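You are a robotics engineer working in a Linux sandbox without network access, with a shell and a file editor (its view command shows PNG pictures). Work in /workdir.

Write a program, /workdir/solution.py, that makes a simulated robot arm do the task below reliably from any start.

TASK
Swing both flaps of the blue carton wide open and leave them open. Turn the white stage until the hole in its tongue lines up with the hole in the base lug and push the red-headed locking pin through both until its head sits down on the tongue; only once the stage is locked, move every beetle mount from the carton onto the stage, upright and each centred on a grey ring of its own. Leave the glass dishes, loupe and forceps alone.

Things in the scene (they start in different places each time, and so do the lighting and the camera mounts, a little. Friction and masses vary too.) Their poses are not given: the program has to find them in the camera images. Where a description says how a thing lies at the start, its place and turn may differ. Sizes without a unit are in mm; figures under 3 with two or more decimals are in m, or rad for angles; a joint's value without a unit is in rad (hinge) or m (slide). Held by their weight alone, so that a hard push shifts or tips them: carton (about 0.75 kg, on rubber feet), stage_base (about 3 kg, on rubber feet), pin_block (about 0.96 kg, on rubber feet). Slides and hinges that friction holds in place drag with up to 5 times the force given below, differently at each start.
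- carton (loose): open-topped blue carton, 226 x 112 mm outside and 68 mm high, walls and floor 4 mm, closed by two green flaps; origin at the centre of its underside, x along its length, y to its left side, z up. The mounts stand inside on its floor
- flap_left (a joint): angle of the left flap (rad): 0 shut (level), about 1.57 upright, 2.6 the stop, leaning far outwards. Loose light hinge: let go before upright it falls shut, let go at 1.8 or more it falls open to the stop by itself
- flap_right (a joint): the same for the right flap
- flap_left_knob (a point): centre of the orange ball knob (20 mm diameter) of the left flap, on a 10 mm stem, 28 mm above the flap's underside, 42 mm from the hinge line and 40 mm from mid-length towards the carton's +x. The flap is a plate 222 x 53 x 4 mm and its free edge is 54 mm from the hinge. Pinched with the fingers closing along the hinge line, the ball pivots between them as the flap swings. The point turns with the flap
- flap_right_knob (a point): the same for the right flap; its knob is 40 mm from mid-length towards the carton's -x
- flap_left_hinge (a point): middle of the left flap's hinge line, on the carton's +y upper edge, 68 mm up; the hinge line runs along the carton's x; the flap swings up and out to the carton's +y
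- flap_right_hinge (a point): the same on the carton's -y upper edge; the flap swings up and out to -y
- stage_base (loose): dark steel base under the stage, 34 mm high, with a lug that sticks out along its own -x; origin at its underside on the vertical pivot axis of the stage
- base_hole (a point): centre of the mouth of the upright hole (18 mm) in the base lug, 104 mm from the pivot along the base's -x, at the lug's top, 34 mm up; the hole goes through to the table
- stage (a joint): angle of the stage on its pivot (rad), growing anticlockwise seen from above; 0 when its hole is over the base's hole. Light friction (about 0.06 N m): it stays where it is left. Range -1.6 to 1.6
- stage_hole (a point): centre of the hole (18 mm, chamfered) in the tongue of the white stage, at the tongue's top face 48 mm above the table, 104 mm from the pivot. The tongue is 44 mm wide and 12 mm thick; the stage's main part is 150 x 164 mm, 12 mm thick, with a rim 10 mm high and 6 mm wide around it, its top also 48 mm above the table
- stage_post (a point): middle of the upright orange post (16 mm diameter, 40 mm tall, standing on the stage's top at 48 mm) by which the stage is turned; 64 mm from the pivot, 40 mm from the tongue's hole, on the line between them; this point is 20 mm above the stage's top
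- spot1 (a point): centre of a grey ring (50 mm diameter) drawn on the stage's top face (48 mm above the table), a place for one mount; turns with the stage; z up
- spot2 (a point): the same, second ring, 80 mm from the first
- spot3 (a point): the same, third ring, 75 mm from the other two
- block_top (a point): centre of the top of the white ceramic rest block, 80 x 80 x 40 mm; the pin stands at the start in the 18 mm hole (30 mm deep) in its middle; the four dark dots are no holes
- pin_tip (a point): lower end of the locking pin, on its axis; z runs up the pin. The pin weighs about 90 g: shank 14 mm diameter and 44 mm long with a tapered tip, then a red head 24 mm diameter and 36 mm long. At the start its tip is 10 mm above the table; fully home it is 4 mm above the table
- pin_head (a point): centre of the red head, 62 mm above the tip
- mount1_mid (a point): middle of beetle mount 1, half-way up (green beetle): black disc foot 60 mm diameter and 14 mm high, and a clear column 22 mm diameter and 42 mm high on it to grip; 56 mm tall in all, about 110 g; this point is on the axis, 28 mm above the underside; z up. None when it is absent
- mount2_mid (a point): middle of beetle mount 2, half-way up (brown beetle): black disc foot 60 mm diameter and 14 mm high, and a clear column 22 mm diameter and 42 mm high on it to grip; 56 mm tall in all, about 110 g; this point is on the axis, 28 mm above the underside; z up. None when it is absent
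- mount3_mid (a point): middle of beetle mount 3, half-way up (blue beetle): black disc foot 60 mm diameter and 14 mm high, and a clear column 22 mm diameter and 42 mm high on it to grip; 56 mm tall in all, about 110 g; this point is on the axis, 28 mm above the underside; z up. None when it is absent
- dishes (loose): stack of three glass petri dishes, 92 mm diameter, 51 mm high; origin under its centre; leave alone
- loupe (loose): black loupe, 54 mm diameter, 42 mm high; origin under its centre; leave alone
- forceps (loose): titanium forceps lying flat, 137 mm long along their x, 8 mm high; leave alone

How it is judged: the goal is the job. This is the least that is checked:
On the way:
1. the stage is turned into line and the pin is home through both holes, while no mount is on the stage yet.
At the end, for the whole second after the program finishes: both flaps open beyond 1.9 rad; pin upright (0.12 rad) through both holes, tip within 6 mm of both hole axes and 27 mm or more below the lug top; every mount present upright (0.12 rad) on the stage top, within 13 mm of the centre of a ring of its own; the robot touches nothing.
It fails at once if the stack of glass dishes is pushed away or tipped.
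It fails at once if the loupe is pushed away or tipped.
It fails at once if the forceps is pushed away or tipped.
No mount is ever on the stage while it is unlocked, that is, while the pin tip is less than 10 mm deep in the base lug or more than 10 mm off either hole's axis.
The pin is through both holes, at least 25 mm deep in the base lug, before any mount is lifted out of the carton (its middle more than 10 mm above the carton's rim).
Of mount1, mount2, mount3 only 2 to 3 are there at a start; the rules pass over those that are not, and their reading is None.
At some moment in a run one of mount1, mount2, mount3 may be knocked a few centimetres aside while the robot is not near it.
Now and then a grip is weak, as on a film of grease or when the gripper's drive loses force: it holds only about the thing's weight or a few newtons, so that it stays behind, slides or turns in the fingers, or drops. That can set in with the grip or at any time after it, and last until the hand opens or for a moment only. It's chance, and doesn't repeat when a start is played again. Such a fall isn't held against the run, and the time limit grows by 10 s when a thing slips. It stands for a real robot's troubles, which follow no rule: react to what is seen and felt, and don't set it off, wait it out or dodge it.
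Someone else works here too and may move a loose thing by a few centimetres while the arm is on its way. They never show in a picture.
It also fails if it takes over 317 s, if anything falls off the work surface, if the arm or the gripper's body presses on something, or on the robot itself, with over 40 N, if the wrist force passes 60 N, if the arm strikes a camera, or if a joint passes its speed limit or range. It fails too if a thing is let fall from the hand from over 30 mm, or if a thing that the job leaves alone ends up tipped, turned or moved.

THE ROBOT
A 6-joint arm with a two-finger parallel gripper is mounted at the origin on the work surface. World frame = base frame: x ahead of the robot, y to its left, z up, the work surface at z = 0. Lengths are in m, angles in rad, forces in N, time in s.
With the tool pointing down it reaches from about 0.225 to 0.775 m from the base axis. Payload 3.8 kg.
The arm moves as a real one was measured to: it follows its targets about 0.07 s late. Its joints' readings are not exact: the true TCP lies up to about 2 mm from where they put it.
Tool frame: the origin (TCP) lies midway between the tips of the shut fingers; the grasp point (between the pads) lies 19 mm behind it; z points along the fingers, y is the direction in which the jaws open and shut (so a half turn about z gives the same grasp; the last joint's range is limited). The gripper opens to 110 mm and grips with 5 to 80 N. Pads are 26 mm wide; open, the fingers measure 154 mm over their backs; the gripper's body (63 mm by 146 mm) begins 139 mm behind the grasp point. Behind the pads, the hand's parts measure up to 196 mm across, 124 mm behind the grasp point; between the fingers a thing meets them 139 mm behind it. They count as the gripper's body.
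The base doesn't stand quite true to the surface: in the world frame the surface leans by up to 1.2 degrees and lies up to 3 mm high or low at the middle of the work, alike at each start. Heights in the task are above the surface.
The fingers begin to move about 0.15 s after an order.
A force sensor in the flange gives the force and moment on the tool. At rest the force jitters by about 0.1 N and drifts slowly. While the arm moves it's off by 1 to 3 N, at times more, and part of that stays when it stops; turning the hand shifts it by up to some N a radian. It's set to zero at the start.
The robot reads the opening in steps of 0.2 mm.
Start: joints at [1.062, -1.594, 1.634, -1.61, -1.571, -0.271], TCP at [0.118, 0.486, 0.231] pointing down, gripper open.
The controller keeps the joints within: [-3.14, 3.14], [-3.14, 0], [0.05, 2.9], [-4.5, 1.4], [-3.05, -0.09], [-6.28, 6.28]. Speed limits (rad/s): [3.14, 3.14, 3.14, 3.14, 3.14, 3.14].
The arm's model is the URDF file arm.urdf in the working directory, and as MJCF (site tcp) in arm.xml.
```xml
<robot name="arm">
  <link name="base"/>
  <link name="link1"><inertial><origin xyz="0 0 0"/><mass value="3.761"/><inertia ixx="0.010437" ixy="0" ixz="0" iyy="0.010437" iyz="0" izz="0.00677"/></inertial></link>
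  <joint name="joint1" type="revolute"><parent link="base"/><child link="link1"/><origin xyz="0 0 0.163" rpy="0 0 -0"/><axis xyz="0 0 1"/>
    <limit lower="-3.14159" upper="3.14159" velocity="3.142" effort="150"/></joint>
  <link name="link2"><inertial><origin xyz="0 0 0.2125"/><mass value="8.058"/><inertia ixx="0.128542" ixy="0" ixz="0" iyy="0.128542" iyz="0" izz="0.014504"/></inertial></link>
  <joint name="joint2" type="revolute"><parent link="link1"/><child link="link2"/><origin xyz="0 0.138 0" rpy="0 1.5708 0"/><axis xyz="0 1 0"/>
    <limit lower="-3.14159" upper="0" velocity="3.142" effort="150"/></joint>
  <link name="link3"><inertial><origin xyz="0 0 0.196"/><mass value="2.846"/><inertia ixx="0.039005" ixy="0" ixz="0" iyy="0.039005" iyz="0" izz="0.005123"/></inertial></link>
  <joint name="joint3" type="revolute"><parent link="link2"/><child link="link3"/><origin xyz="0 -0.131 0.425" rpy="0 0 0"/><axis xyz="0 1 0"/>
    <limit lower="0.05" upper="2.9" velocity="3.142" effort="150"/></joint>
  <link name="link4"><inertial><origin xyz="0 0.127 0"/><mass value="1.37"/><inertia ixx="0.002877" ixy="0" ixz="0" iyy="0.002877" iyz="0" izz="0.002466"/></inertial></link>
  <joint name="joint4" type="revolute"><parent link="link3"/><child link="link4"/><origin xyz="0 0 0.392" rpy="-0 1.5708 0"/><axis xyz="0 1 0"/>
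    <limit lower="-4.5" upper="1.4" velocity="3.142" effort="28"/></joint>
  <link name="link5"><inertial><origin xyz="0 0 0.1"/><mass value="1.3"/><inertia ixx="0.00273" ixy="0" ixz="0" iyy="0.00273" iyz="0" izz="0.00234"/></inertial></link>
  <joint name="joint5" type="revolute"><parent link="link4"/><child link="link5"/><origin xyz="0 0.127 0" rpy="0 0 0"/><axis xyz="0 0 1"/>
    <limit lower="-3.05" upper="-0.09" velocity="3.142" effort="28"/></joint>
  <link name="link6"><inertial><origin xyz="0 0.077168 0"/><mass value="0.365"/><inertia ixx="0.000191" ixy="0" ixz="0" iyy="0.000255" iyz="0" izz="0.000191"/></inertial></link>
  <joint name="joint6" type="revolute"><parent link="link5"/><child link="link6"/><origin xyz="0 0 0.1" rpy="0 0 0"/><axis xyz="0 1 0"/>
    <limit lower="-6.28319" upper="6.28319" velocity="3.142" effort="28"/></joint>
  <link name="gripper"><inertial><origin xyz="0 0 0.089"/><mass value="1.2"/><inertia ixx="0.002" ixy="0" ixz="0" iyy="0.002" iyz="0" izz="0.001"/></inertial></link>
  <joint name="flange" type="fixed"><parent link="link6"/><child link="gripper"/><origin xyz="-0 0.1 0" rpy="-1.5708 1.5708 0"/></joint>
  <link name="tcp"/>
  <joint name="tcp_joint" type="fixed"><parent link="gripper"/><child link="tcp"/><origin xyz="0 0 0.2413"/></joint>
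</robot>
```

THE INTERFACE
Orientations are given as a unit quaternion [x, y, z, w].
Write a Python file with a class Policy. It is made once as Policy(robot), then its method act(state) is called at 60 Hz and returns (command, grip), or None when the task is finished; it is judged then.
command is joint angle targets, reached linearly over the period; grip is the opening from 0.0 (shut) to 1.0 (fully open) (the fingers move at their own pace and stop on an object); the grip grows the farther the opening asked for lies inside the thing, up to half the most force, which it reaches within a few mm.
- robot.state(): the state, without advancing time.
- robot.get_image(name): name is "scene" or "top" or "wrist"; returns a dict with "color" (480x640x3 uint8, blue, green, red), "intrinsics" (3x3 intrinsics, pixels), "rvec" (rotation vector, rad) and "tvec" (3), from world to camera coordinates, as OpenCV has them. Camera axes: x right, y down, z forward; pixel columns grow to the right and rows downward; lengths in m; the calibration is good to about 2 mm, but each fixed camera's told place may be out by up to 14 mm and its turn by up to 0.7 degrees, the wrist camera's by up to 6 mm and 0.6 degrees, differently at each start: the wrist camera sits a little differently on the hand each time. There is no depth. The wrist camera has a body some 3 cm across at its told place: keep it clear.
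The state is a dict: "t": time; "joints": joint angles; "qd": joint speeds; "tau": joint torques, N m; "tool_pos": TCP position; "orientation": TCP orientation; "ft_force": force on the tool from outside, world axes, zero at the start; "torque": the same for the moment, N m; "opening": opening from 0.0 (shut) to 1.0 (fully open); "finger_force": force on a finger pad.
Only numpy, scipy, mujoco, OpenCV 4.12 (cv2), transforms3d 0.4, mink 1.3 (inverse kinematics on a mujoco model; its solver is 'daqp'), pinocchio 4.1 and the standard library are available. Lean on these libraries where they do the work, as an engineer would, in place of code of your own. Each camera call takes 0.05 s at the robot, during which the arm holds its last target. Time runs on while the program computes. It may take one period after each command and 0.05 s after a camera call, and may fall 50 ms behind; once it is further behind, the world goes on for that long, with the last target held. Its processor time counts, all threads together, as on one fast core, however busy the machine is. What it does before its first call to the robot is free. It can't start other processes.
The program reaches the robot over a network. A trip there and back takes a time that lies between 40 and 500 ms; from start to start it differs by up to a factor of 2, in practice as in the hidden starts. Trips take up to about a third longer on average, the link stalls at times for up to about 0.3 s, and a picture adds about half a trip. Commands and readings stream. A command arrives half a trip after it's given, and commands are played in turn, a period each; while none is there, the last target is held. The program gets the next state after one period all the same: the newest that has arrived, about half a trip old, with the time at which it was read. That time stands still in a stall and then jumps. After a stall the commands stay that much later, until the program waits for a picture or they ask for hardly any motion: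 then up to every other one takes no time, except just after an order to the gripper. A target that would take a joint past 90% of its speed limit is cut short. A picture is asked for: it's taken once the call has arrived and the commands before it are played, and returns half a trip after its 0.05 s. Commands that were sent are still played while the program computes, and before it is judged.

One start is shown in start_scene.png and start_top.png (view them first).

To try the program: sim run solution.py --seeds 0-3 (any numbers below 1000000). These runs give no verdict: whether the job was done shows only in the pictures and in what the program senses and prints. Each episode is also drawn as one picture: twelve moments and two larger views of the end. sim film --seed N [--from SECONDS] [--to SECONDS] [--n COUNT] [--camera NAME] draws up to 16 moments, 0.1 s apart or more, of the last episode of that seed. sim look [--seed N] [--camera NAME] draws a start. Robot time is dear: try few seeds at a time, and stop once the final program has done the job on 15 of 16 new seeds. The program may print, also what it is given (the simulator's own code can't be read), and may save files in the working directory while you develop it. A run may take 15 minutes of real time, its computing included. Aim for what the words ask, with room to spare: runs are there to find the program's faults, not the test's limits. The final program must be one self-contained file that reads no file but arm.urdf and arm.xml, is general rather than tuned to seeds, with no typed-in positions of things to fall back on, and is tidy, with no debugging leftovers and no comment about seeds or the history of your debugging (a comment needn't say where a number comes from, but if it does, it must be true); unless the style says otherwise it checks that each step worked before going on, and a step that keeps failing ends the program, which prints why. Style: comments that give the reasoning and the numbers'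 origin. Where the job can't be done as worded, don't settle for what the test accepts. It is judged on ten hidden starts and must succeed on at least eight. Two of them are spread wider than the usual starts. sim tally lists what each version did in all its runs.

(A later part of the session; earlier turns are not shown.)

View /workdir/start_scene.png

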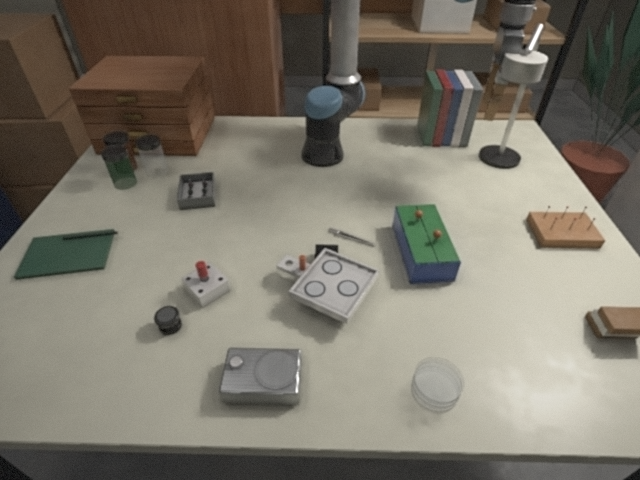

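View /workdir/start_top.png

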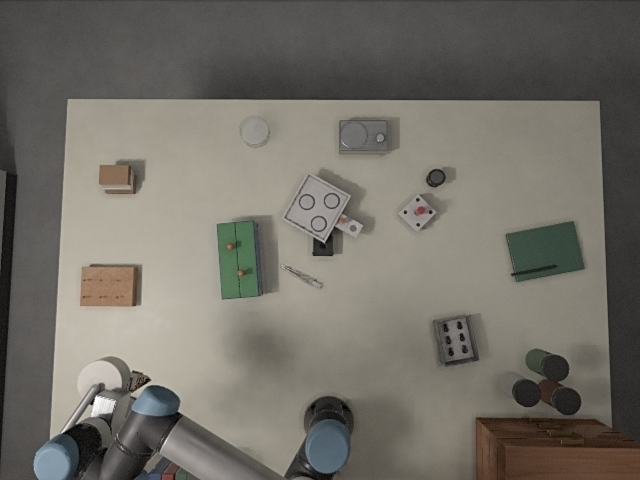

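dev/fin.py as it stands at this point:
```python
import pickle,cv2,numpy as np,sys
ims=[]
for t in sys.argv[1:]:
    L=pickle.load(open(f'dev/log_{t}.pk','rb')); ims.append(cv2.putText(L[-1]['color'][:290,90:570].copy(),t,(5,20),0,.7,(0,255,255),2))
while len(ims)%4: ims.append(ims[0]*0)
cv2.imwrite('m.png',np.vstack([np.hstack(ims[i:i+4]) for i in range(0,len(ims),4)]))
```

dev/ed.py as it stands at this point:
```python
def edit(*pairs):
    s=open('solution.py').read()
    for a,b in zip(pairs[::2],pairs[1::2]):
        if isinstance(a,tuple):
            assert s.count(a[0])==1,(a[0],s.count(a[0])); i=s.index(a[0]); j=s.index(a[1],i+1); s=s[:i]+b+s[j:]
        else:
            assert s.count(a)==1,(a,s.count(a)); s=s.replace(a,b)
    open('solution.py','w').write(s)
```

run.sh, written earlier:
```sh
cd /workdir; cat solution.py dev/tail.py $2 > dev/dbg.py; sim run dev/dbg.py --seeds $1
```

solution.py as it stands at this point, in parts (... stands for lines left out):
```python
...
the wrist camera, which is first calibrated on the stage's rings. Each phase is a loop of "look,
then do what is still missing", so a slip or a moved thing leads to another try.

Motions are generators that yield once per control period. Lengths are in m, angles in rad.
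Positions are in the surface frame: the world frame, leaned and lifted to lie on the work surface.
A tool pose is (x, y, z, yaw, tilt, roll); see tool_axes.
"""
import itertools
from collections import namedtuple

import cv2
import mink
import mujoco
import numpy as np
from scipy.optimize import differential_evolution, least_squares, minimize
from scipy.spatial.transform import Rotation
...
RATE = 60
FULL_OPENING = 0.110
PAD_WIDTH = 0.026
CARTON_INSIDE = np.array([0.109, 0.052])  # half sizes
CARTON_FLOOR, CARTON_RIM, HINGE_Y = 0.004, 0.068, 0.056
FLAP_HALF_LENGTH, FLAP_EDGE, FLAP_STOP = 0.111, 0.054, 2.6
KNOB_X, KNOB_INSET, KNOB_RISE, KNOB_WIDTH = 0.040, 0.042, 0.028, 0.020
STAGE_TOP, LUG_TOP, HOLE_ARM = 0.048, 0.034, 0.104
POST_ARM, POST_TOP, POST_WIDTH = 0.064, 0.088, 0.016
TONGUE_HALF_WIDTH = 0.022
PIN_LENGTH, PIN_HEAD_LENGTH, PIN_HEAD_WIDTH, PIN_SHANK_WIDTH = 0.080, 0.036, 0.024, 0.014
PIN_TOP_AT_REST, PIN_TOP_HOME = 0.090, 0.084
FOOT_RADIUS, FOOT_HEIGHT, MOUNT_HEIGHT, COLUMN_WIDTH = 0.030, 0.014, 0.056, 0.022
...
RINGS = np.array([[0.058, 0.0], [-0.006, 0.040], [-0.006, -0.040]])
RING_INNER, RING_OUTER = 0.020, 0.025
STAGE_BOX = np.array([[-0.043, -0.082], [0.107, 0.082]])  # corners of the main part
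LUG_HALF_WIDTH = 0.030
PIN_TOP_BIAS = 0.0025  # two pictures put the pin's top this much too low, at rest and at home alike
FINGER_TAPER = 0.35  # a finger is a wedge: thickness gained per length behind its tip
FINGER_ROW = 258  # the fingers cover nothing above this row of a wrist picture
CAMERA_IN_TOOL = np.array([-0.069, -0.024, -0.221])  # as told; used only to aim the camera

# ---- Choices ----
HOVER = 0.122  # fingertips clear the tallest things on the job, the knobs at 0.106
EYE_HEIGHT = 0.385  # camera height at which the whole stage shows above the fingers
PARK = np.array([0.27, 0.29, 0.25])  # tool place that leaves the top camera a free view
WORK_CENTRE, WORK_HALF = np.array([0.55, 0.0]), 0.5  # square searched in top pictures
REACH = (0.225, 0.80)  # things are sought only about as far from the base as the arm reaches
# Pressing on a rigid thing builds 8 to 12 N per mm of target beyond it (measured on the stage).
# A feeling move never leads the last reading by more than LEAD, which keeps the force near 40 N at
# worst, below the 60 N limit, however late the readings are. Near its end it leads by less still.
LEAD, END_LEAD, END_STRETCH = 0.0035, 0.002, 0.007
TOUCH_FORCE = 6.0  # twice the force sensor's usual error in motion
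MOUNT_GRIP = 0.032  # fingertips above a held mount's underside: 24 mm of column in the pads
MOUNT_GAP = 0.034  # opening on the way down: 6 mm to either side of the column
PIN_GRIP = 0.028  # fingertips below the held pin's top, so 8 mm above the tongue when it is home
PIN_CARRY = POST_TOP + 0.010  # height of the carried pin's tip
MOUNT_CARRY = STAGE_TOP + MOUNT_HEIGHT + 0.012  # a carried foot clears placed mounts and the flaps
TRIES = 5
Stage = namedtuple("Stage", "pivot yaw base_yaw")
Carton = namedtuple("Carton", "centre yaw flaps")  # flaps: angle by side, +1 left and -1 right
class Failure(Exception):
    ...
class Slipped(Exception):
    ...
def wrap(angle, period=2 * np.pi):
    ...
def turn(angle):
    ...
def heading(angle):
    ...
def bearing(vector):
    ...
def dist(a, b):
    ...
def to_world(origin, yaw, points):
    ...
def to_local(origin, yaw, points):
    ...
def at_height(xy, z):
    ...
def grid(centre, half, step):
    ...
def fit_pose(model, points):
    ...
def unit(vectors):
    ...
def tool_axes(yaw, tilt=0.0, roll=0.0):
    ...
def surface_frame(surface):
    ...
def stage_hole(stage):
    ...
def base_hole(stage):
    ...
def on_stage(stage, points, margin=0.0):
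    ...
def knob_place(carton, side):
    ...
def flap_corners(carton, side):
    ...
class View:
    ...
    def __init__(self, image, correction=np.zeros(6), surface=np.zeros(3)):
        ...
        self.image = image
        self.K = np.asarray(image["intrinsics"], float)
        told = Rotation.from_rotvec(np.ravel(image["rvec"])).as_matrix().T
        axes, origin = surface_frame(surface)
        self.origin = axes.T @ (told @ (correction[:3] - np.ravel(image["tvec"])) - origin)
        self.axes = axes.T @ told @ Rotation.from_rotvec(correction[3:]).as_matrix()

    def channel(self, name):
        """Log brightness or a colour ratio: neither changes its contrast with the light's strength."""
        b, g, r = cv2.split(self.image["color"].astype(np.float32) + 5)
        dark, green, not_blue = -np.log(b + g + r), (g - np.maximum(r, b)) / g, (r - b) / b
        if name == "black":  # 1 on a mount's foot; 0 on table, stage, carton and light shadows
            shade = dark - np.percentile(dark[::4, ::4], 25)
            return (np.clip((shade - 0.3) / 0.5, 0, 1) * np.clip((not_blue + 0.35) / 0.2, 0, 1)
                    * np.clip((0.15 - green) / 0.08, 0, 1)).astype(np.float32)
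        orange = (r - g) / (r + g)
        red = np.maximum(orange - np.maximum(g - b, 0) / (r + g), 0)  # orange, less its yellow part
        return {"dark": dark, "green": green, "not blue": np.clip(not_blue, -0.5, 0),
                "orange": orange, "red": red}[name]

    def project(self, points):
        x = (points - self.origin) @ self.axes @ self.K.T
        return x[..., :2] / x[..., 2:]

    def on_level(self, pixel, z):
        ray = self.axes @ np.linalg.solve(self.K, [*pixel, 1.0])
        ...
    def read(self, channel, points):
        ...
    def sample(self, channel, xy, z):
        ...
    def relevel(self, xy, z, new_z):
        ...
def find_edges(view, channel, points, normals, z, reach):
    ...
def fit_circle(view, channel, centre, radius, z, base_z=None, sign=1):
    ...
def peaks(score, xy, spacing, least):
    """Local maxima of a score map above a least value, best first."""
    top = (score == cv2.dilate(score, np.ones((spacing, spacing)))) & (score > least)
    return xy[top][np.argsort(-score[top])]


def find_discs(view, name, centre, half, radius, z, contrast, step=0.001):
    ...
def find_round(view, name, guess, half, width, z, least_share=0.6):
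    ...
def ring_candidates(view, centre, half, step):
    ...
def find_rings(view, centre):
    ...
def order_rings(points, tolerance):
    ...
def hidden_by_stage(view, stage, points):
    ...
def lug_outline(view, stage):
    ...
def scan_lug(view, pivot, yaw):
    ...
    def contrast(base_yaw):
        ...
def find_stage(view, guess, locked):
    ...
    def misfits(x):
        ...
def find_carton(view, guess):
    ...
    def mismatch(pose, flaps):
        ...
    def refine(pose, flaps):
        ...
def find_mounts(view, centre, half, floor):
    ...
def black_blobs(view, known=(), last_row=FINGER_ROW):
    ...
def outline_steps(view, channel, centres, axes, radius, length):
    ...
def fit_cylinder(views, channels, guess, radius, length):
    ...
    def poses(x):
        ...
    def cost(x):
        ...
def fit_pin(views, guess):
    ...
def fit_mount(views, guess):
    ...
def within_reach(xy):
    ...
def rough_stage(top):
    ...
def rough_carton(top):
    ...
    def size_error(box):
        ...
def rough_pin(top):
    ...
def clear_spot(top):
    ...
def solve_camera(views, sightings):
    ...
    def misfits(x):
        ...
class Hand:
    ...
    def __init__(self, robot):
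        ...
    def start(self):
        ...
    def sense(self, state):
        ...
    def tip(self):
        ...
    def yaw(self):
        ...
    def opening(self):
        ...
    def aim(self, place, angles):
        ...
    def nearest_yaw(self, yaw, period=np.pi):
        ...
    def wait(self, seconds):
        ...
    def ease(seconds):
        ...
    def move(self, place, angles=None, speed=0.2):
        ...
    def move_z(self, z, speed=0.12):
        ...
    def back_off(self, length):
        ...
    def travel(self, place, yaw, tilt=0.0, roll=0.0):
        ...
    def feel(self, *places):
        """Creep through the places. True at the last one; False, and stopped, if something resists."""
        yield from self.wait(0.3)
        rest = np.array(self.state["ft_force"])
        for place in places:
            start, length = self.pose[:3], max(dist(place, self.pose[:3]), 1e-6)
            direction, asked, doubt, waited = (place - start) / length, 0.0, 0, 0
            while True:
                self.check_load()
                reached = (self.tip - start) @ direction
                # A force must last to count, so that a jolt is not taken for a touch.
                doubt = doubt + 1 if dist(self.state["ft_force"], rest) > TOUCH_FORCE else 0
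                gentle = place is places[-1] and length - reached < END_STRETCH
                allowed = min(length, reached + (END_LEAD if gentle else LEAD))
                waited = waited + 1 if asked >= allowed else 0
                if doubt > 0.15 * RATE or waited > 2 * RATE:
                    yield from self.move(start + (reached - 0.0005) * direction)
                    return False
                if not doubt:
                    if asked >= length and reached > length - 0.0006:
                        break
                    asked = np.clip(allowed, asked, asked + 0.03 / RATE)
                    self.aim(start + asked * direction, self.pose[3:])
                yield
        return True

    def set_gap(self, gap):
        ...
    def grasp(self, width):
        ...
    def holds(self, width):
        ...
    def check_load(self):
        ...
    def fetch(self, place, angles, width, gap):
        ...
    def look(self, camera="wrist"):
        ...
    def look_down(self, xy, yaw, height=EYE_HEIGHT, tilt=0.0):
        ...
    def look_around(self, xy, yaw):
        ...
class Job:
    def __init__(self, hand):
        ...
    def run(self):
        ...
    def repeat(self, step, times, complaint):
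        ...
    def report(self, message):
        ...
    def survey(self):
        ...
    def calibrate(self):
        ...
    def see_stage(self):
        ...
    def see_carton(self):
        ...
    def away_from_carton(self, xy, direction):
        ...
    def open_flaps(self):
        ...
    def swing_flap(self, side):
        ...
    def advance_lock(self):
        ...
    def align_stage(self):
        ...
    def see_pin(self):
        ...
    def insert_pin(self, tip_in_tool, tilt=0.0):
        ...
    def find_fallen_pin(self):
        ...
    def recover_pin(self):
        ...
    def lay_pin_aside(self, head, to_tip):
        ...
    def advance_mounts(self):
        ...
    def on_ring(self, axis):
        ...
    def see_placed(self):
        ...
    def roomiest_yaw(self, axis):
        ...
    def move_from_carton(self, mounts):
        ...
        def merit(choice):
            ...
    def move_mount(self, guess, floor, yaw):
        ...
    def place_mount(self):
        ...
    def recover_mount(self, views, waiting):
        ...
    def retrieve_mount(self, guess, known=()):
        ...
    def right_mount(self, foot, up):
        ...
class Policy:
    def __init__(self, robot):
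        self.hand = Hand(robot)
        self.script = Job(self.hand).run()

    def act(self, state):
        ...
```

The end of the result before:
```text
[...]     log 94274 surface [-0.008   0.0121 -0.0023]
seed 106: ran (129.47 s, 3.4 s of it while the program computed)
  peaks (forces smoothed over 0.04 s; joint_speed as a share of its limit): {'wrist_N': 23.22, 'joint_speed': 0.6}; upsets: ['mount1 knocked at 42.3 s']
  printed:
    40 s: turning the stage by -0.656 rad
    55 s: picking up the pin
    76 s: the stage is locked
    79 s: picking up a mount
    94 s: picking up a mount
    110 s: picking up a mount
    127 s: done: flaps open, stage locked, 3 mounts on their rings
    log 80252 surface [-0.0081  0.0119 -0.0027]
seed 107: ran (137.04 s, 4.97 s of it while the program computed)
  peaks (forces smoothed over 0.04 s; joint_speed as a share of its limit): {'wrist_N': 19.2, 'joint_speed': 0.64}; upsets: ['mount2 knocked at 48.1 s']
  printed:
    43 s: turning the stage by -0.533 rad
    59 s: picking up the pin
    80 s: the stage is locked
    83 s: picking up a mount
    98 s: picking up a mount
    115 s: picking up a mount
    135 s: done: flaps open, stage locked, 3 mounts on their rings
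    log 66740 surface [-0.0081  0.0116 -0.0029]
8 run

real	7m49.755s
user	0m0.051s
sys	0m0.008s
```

```bash
cd /workdir; python3 dev/fin.py 75814 62971 98770 60832 63198 94274 80252 66740; cat > dev/pk.py <<'E'
import numpy as np,sys
np.set_printoptions(precision=4,suppress=True,linewidth=170)
T=np.load(f'dev/tr_{sys.argv[1]}.npy'); f=np.abs(T[:,9]); i=f.argmax()
for r in T[i-48:i+30:6]: print(r[0].round(2),r[7:16])
E
python3 dev/pk.py 98770; grep -v find_round dev/txt_98770 | cut -c1-200; for t in 60832 94274; do grep -E "solve_c|rough_st" dev/txt_$t| cut -c1-200; done; sed -n '/picking up the pin/,/locked/p' dev/txt_94274; grep -h see_pin dev/txt_{75814,62971,60832,63198,80252,66740} | cut -c1-60
```

View /workdir/m.png

```text
74.94 [ 0.4664 -0.6902 -0.2935  0.0185 39.9995  0.4186 -0.0209  0.0682  0.012 ]
75.04 [-0.0407 -0.3595  0.0198  0.0185 39.9996  0.4186 -0.0209  0.0665  0.012 ]
75.13 [-0.0685 -0.4204 -0.3335  0.0185 39.9995  0.4186 -0.0209  0.0649  0.012 ]
75.22 [ 0.2741 -0.2939 -1.3282  0.0185 39.9995  0.4187 -0.0209  0.0634  0.012 ]
75.34 [ 0.5706 -0.9482 -1.2575  0.0185 39.9994  0.4187 -0.0209  0.0615  0.012 ]
75.43 [ 0.547  -0.6831 -0.9642  0.0185 39.9993  0.4187 -0.0209  0.06    0.012 ]
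75.53 [ 0.6001 -0.4453  4.4423  0.0185 40.003   0.4188 -0.0209  0.0583  0.012 ]
75.62 [-5.6056  1.7666 23.8338  0.0185 40.0016  0.4194 -0.0211  0.0575  0.012 ]
75.74 [-10.6141   2.004   43.0607   0.0187  40.0103   0.4201  -0.0215   0.0568   0.012 ]
75.82 [-10.3231   1.5541  41.7474   0.0187  40.0113   0.4203  -0.0216   0.0568   0.012 ]
75.94 [-9.5824  1.5615 39.2561  0.0187 40.0105  0.4203 -0.0216  0.0569  0.012 ]
76.03 [-6.7708  0.8724 31.7822  0.0187 40.0089  0.4202 -0.0216  0.0571  0.012 ]
76.12 [-3.4292 -0.9537 21.6099  0.0187 40.0044  0.42   -0.0215  0.0575  0.012 ]
  [0.2 #0] rough_stage ([ 0.5618 -0.0152], 1.2471, 0.0371)
  [0.2 #0] rough_carton ([0.6327 0.2555], 0.0778, [0.0000, 0.0000])
  [0.2 #0] rough_pin [ 0.41 -0.32]
  [0.2 #0] clear_spot [0.323 0.16 ]
  [0.2 #0] black_blobs [[0.3309 0.9388], [ 0.2974 -0.9431], [0.3317 0.978 ], [0.3316 0.975 ], [0.3316 0.972 ], [0.3315 0.969 ], [0.3315 0.9659], [0.3314 0.9629], [0.3314 0.9599], [0.3313 0.9569], [0.3
  [17.7 #6] solve_camera ([ 0.0025  0.0027 -0.0054  0.0001 -0.0089 -0.0017], [[ 0.5419  0.0385  0.046 ] [ 0.4832 -0.009   0.0455] [ 0.5588 -0.035   0.0465]], 0.3083)
  [20.2 #7] find_carton ([0.6207 0.2425], 0.0706, [0.0000, 0.0000])
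  [21.4 #8] find_carton ([0.6208 0.2428], 0.0702, [0.0000, 0.0000])
  [21.4 #8] ** opening the left flap
  [25.6 #9] feel True pose [ 0.6593  0.2565  0.084  -4.6422  0.      0.    ] open 0.0499 ff 0.0
  [31.3 #10] find_carton ([0.6206 0.2429], 0.0709, [2.6000, 0.0000])
  [31.3 #10] ** opening the right flap
  [35.4 #11] feel True pose [ 0.5813  0.2255  0.084  -4.6415  0.      0.    ] open 0.0499 ff 0.0
  [41.6 #12] find_carton ([0.621  0.2407], 0.0715, [2.6000, 2.6000])
  [41.6 #12] find_mounts [[0.5489 0.2388], [0.6481 0.2647]]
  [43.6 #13] find_stage ([ 0.5235 -0.0166], 1.2388, 0.0426)
  [43.6 #13] ** turning the stage by -1.196 rad
  [50.0 #14] feel True pose [ 0.5026 -0.0771  0.064  -1.9028  0.      0.    ] open 0.0450 ff 0.0
  [57.7 #15] find_stage ([ 0.5234 -0.0166], 0.0468, 0.0431)
  [61.1 #17] see_pin [ 0.3963 -0.3239  0.0908] pose [ 0.3964 -0.3238  0.137  -6.24    0.      0.    ] open 0.0600 ff 0.0
  [61.1 #17] ** picking up the pin
  [64.7 #17] feel True pose [ 0.3963 -0.3239  0.0628 -6.24    0.      0.    ] open 0.0600 ff 0.0
  [65.4 #17] grasp True pose [ 0.3963 -0.3239  0.0628 -6.24    0.      0.    ] open 0.0208 ff 40.0
  [68.8 #18] find_stage ([ 0.5235 -0.0166], 0.0469, 0.0436)
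  [76.2 #18] feel False pose [ 0.4196 -0.0211  0.0607 -6.2396  0.      0.    ] open 0.0185 ff 40.0
  [79.8 #19] find_stage ([ 0.5234 -0.0166], 0.0499, 0.0425)
  [82.9 #21] see_pin [ 0.4207 -0.0216  0.0839] pose [ 0.4206 -0.0217  0.137  -3.0991  0.      0.    ] open 0.0600 ff 0.0
  [82.9 #21] ** the stage is locked
  [85.4 #22] find_carton ([0.6206 0.2409], 0.0731, [2.6000, 2.6000])
  [85.4 #22] find_mounts [[0.5488 0.2389], [0.6481 0.2645]]
  [85.4 #22] ** picking up a mount
  [86.5 #23] find_mounts [[0.6475 0.2638]]
  [90.6 #23] feel True pose [ 0.6478  0.2642  0.036  -4.7124  0.      0.    ] open 0.0339 ff 0.0
  [91.3 #23] grasp True pose [ 0.6478  0.2642  0.036  -4.7124  0.      0.    ] open 0.0166 ff 40.0
  [94.1 #24] find_stage ([ 0.5235 -0.0166], 0.0496, 0.0438)
  [94.1 #24] find_mounts []
  [98.5 #24] feel False pose [ 0.5814 -0.0137  0.0803 -4.6699  0.      0.    ] open 0.0166 ff 40.0
  [101.5 #25] find_carton ([0.6211 0.2412], 0.0720, [2.6000, 2.6000])
  [101.5 #25] find_mounts [[0.549  0.2388]]
  [101.5 #25] ** picking up a mount
  [103.2 #26] find_mounts [[0.5483 0.2388]]
  [107.7 #26] feel True pose [ 0.5487  0.2388  0.036  -3.4907  0.      0.    ] open 0.0339 ff 0.0
  [108.4 #26] grasp True pose [ 0.5487  0.2388  0.036  -3.4907  0.      0.    ] open 0.0166 ff 40.0
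  [111.3 #27] find_stage ([ 0.5235 -0.0166], 0.0495, 0.0441)
  [111.3 #27] find_mounts [[ 0.5813 -0.0134]]
  [115.6 #27] feel False pose [ 0.5155  0.0231  0.0803 -4.6686  0.      0.    ] open 0.0166 ff 40.0
  [118.6 #28] find_carton ([0.6207 0.2406], 0.0715, [2.6000, 2.6000])
  [118.6 #28] find_mounts []
  [120.5 #29] find_stage ([ 0.5237 -0.0166], 0.0447, 0.0430)
  [120.5 #29] find_mounts [[ 0.5814 -0.0133], [0.5154 0.023 ]]
  [120.5 #29] ** done: flaps open, stage locked, 2 mounts on their rings
  [0.2 #0] rough_stage ([ 0.5935 -0.0856], 1.0858, 0.1008)
  [19.0 #6] solve_camera ([-0.0017 -0.0022 -0.0018  0.005  -0.0049 -0.0066], [[ 0.6181 -0.0776  0.0475] [ 0.5524 -0.1147  0.0468] [ 0.6227 -0.1529  0.0477]], 0.2740)
  [0.1 #0] rough_stage ([ 0.6599 -0.1881], 0.9067, 0.0117)
  [18.6 #6] solve_camera ([ 0.0471  0.0102  0.0012  0.0321 -0.1278 -0.0041], [[ 0.6984 -0.1513  0.0635] [ 0.6292 -0.1754  0.0606] [ 0.6905 -0.2238  0.0626]], 14.3148)
  [29.2 #12] solve_camera ([-0.0038  0.      0.0002 -0.0001 -0.0051  0.0054], [[ 0.7027 -0.1443  0.0489] [ 0.632  -0.1708  0.0481] [ 0.6955 -0.2195  0.049 ]], 0.2650)
  [72.1 #23] ** picking up the pin
  [75.9 #23] feel True pose [ 0.5255 -0.4364  0.0626 -3.1133  0.      0.    ] open 0.0600 ff 0.0
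  [77.6 #23] grasp False pose [ 0.5255 -0.4364  0.0626 -3.1133  0.      0.    ] open 0.0596 ff 0.0
  [80.1 #24] find_round [ 0.6043 -0.1925]
  [80.1 #24] find_stage ([ 0.6679 -0.1905], 0.0318, 0.0281)
  [82.6 #25] find_round [ 0.5256 -0.4364]
  [83.6 #26] find_round [ 0.5259 -0.4366]
  [83.6 #26] see_pin [ 0.5256 -0.4364  0.0909] pose [ 0.5256 -0.4364  0.137  -3.1135  0.      0.    ] open 0.0600 ff 0.0
  [83.6 #26] ** picking up the pin
  [87.5 #26] feel True pose [ 0.5256 -0.4364  0.0629 -3.1135  0.      0.    ] open 0.0600 ff 0.0
  [88.3 #26] grasp True pose [ 0.5256 -0.4364  0.0629 -3.1135  0.      0.    ] open 0.0192 ff 40.0
  [91.5 #27] find_round [ 0.6042 -0.1924]
  [91.5 #27] find_stage ([ 0.6679 -0.1905], 0.0317, 0.0278)
  [100.0 #27] feel False pose [ 0.5639 -0.1934  0.0558 -3.1138  0.      0.    ] open 0.0192 ff 40.0
  [103.6 #28] find_round [ 0.6046 -0.1926]
  [103.6 #28] find_stage ([ 0.6681 -0.1906], 0.0320, 0.0276)
  [105.8 #29] find_round [ 0.5642 -0.1936]
  [106.9 #30] find_round [ 0.5622 -0.1928]
  [106.9 #30] see_pin [ 0.5642 -0.1935  0.0843] pose [ 0.5642 -0.1936  0.137   0.0276  0.      0.    ] open 0.0600 ff 0.0
  [106.9 #30] ** the stage is locked
  [62.1 #17] see_pin [ 0.4655 -0.3954  0.0912] pose [ 0.4655
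  [82.7 #21] see_pin [ 0.5236 -0.1011  0.0842] pose [ 0.5238
  [57.2 #16] see_pin [ 0.4712 -0.2044  0.0909] pose [ 0.4712
  [77.9 #20] see_pin [ 0.565  -0.0754  0.0834] pose [ 0.5649
  [60.5 #17] see_pin [ 0.5446 -0.3339  0.0905] pose [ 0.5446
  [81.8 #21] see_pin [ 0.4882 -0.1403  0.0838] pose [ 0.4881
  [59.1 #17] see_pin [ 0.5177 -0.2796  0.0899] pose [ 0.5176
  [82.9 #21] see_pin [ 0.5034 -0.0617  0.0835] pose [ 0.5033
  [54.7 #16] see_pin [ 0.4639 -0.3812  0.0909] pose [ 0.4639
  [76.3 #20] see_pin [ 0.4752 -0.0751  0.084 ] pose [ 0.4752
  [58.8 #17] see_pin [ 0.4904 -0.3974  0.0906] pose [ 0.4904
  [79.8 #21] see_pin [ 0.4886 -0.0356  0.0841] pose [ 0.4886
```

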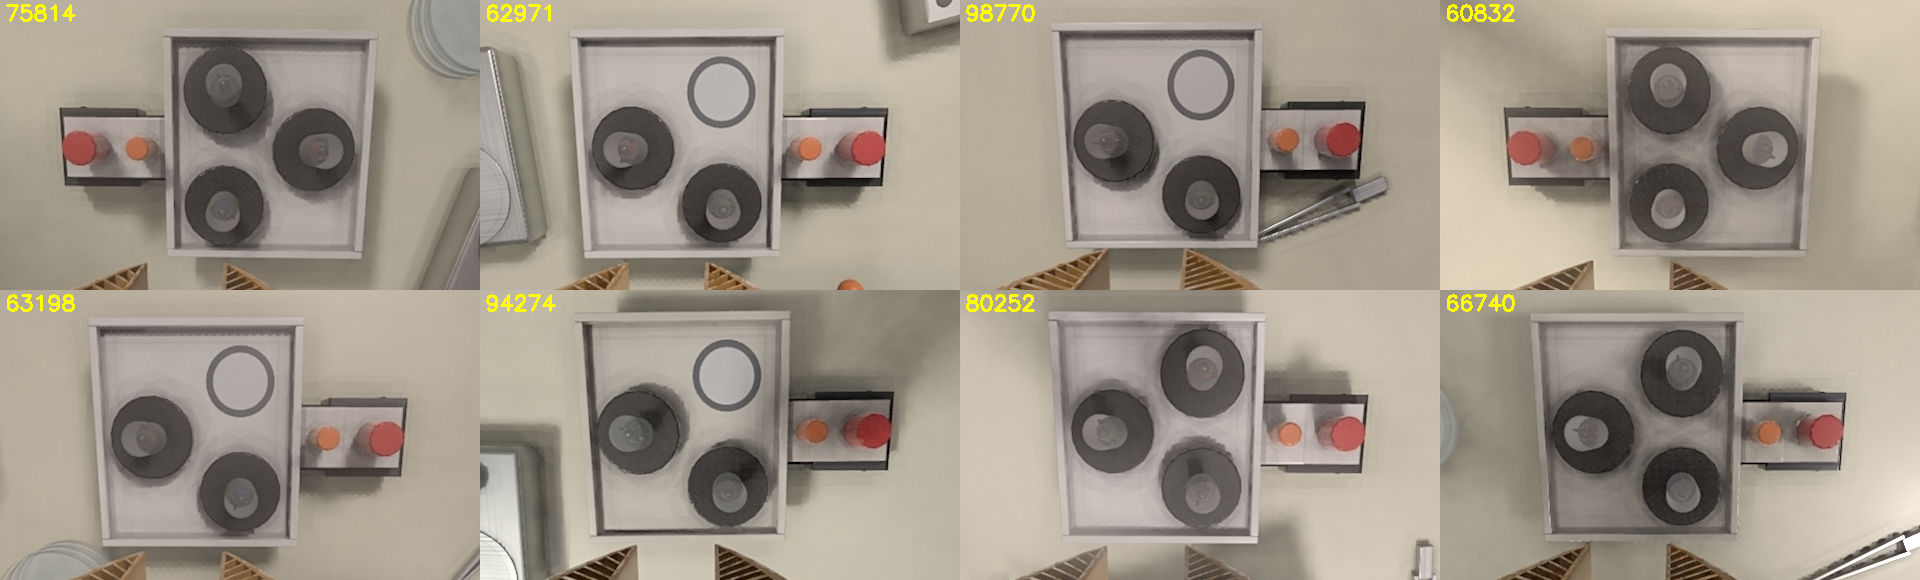

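```bash
cd /workdir; cat > dev/e8.py <<'E'
from ed import edit
edit(('# Pressing on a rigid','TOUCH_FORCE'),'''# Pressing on a rigid thing builds force with every mm that the target lies beyond it: 8 N was
# measured at 0.62 from the base and 13 N at 0.42, so about 5300 N per m, divided by that distance.
# A feeling move limits the target's lead over the last reading to what would give these forces,
# which keeps it well below the 60 N limit however late the readings are.
STIFFNESS = 5300.0
WORST_FORCE, END_FORCE, END_STRETCH = 36.0, 20.0, 0.007  # gentler where contact is expected
''',
'''                allowed = min(length, reached + (END_LEAD if gentle else LEAD))
''','''                lead = (END_FORCE if gentle else WORST_FORCE) * dist(place[:2], 0) / STIFFNESS
                allowed = min(length, reached + lead)
''',
('    def channel(self','    def project'),'''    @functools.cached_property
    def channels(self):
        """Log brightness and colour ratios, whose contrasts do not change with the light's strength."""
        b, g, r = cv2.split(self.image["color"].astype(np.float32) + 5)
        dark, green, not_blue = -np.log(b + g + r), (g - np.maximum(r, b)) / g, (r - b) / b
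        orange = (r - g) / (r + g)
        red = np.maximum(orange - np.maximum(g - b, 0) / (r + g), 0)  # orange, less its yellow part
        # Black is 1 on a mount's foot and 0 on table, stage, carton and light shadows.
        shade = dark - np.percentile(dark[::4, ::4], 25)
        black = (np.clip((shade - 0.3) / 0.5, 0, 1) * np.clip((not_blue + 0.35) / 0.2, 0, 1)
                 * np.clip((0.15 - green) / 0.08, 0, 1))
        return {"dark": dark, "green": green, "not blue": np.clip(not_blue, -0.5, 0),
                "orange": orange, "red": red, "black": np.float32(black)}

''','import itertools\n','import functools\nimport itertools\n',
'''    return xy[top][np.argsort(-score[top])]''','''    _, firsts = np.unique(cv2.connectedComponents(np.uint8(top))[1][top], return_index=True)  # one per plateau
    return xy[top][firsts[np.argsort(-score[top][firsts])]]''',
'''        self.hand = Hand(robot)
''','''        cv2.setNumThreads(1)  # the time of all threads counts, so more of them gain nothing
        self.hand = Hand(robot)
''')
import re
s=open('solution.py').read(); s=re.sub(r'\.channel\(("[a-z ]+"|name|"not blue" if floor == CARTON_FLOOR else "dark")\)',r'.channels[\1]',s); open('solution.py','w').write(s)
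E
python3 dev/e8.py; grep -n "\.channel(" solution.py
cat > dev/i3.py <<'E'

import random
ST=dict(t=None)
PLAN=dict(pin=[random.choice([(0.1,0.6),(3.5,6.5)])],mount=[(1.9,3.0),None,None,(2.4,4.0)],knob=[(0.8,1.6)],post=[(.8,1.5)])
_s=Hand.set_gap
def s2(self,gap):
    yield from _s(self,gap)
    kind={.012:'pin',.01:'mount',.0165:'knob',.0135:'post'}.get(round(gap,4))
    if kind and PLAN[kind]:
        d=PLAN[kind].pop(0)
        if d: ST.update(t=self.state['t']+random.uniform(*d),w={'pin':.025,'mount':.023,'knob':.03,'post':.03}[kind],t0=self.state['t'],said=False,k=kind)
Hand.set_gap=s2
def inject(p,state,r):
    if ST['t'] and ST['t']<state['t']<ST['t']+.55:
        if not ST['said']: ST['said']=True; print(f"INJECT {ST['k']} at {state['t']:.1f} (+{state['t']-ST['t0']:.1f})",p.hand.pose); dbg('INJECT',p.hand.pose)
        return r[0],ST['w']/.11
    return r
E
sh dev/run.sh 110-113 dev/i3.py | grep -v drawn
```

```text
seed 110: ran (127.82 s, 6.13 s of it while the program computed)
  peaks (forces smoothed over 0.04 s; joint_speed as a share of its limit): {'wrist_N': 25.71, 'joint_speed': 0.86}; upsets: ['mount2 knocked at 49.2 s']
  printed:
    20 s: opening the left flap
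    INJECT knob at 25.8 (+1.0) [ 0.6008  0.2989  0.1014 -4.7849 -0.0773  0.    ]
    30 s: opening the left flap
    40 s: opening the right flap
    52 s: turning the stage by -0.481 rad
    INJECT post at 59.4 (+1.1) [ 0.5373  0.0094  0.064  -2.7536  0.      0.    ]
    67 s: picking up the pin
    INJECT pin at 75.0 (+3.6) [ 0.6065  0.1131  0.1637 -4.5356  0.      0.    ]
    76 s: it slipped out of the fingers
    91 s: moving the fallen pin into the clear
    121 s: standing the pin up
    126 s: stopped: the place [ 0.265 -0.126  0.122] is out of the arm's reach
    log 64121 surface [-0.0083  0.0117 -0.0029]
seed 111: ran (200.72 s, 6.62 s of it while the program computed)
  peaks (forces smoothed over 0.04 s; joint_speed as a share of its limit): {'wrist_N': 19.64, 'joint_speed': 0.63}; upsets: ['mount1 knocked at 12.0 s']
  printed:
    20 s: opening the left flap
    INJECT knob at 25.7 (+1.1) [ 0.4809  0.2737  0.1024 -4.8726 -0.0842  0.    ]
    30 s: opening the left flap
    40 s: opening the right flap
    53 s: turning the stage by -0.598 rad
    INJECT post at 59.2 (+1.3) [ 0.5864 -0.0839  0.064  -5.6784  0.      0.    ]
    67 s: picking up the pin
    INJECT pin at 75.3 (+4.4) [ 0.5584 -0.0891  0.1525 -6.2346  0.      0.    ]
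    76 s: it slipped out of the fingers
    82 s: the stage is locked
    84 s: picking up a mount
    INJECT mount at 93.0 (+2.6) [ 0.6193  0.0546  0.1626 -4.445   0.      0.    ]
    94 s: it slipped out of the fingers
    100 s: a mount is missing
    103 s: picking up a stray mount
    122 s: a mount is missing
    126 s: picking up a stray mount
    143 s: picking up a mount
    INJECT mount at 152.2 (+2.5) [ 0.6285  0.0468  0.163  -4.469   0.      0.    ]
    154 s: it slipped out of the fingers
    158 s: a mount is missing
    162 s: picking up a stray mount
    178 s: picking up a mount
    198 s: done: flaps open, stage locked, 3 mounts on their rings
    log 89324 surface [-0.0083  0.0121 -0.0032]
seed 112: ran (235.47 s, 7.5 s of it while the program computed)
  peaks (forces smoothed over 0.04 s; joint_speed as a share of its limit): {'wrist_N': 33.2, 'joint_speed': 0.65}; upsets: ['mount2 knocked at 50.4 s']
  printed:
    22 s: opening the left flap
    INJECT knob at 27.0 (+1.2) [ 0.5951  0.2654  0.1051 -5.0122 -0.1087  0.    ]
    31 s: opening the left flap
    40 s: opening the right flap
    53 s: turning the stage by -0.649 rad
    INJECT post at 60.5 (+1.3) [ 0.4845 -0.1815  0.064  -2.9688  0.      0.    ]
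    68 s: picking up the pin
    INJECT pin at 71.8 (+0.2) [ 0.4993 -0.3623  0.0685 -3.3102  0.      0.    ]
    73 s: it slipped out of the fingers
    78 s: picking up the pin
    99 s: the stage is locked
    102 s: picking up a mount
    INJECT mount at 109.7 (+2.9) [ 0.5842 -0.0962  0.164  -4.8796  0.      0.    ]
    111 s: it slipped out of the fingers
    117 s: a mount is missing
    123 s: righting a toppled mount
    140 s: a mount is missing
    146 s: righting a toppled mount
    173 s: a mount is missing
    178 s: picking up a stray mount
    199 s: picking up a mount
    217 s: picking up a mount
    INJECT mount at 226.1 (+3.8) [ 0.6049 -0.1797  0.105  -1.7404  0.      0.    ]
    233 s: done: flaps open, stage locked, 2 mounts on their rings
    log 71344 surface [-0.0081  0.0122 -0.0023]
seed 113: ran (177.64 s, 7.0 s of it while the program computed)
  peaks (forces smoothed over 0.04 s; joint_speed as a share of its limit): {'wrist_N': 23.31, 'joint_speed': 0.9}
  printed:
    19 s: opening the left flap
    INJECT knob at 25.3 (+1.3) [ 0.5629  0.2875  0.1057 -4.8401 -0.1163  0.    ]
    29 s: opening the left flap
    39 s: opening the right flap
    52 s: turning the stage by -0.437 rad
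    INJECT post at 59.8 (+1.0) [ 0.5493 -0.0609  0.064  -3.153   0.      0.    ]
    67 s: picking up the pin
    INJECT pin at 72.2 (+0.4) [ 0.4763 -0.2527  0.0966 -6.5108  0.      0.    ]
    74 s: it slipped out of the fingers
    79 s: picking up the pin
    102 s: the stage is locked
    105 s: picking up a mount
    INJECT mount at 113.6 (+2.3) [ 0.6083  0.0959  0.1586 -4.9243  0.      0.    ]
    116 s: it slipped out of the fingers
    120 s: a mount is missing
    124 s: righting a toppled mount
    138 s: a mount is missing
    141 s: righting a toppled mount
    153 s: a mount is missing
    156 s: righting a toppled mount
    169 s: a mount is missing
    173 s: picking up a stray mount
    176 s: stopped: the place [0.692 0.407 0.15 ] is out of the arm's reach
    log 98441 surface [-0.0083  0.0121 -0.0033]
4 run
```

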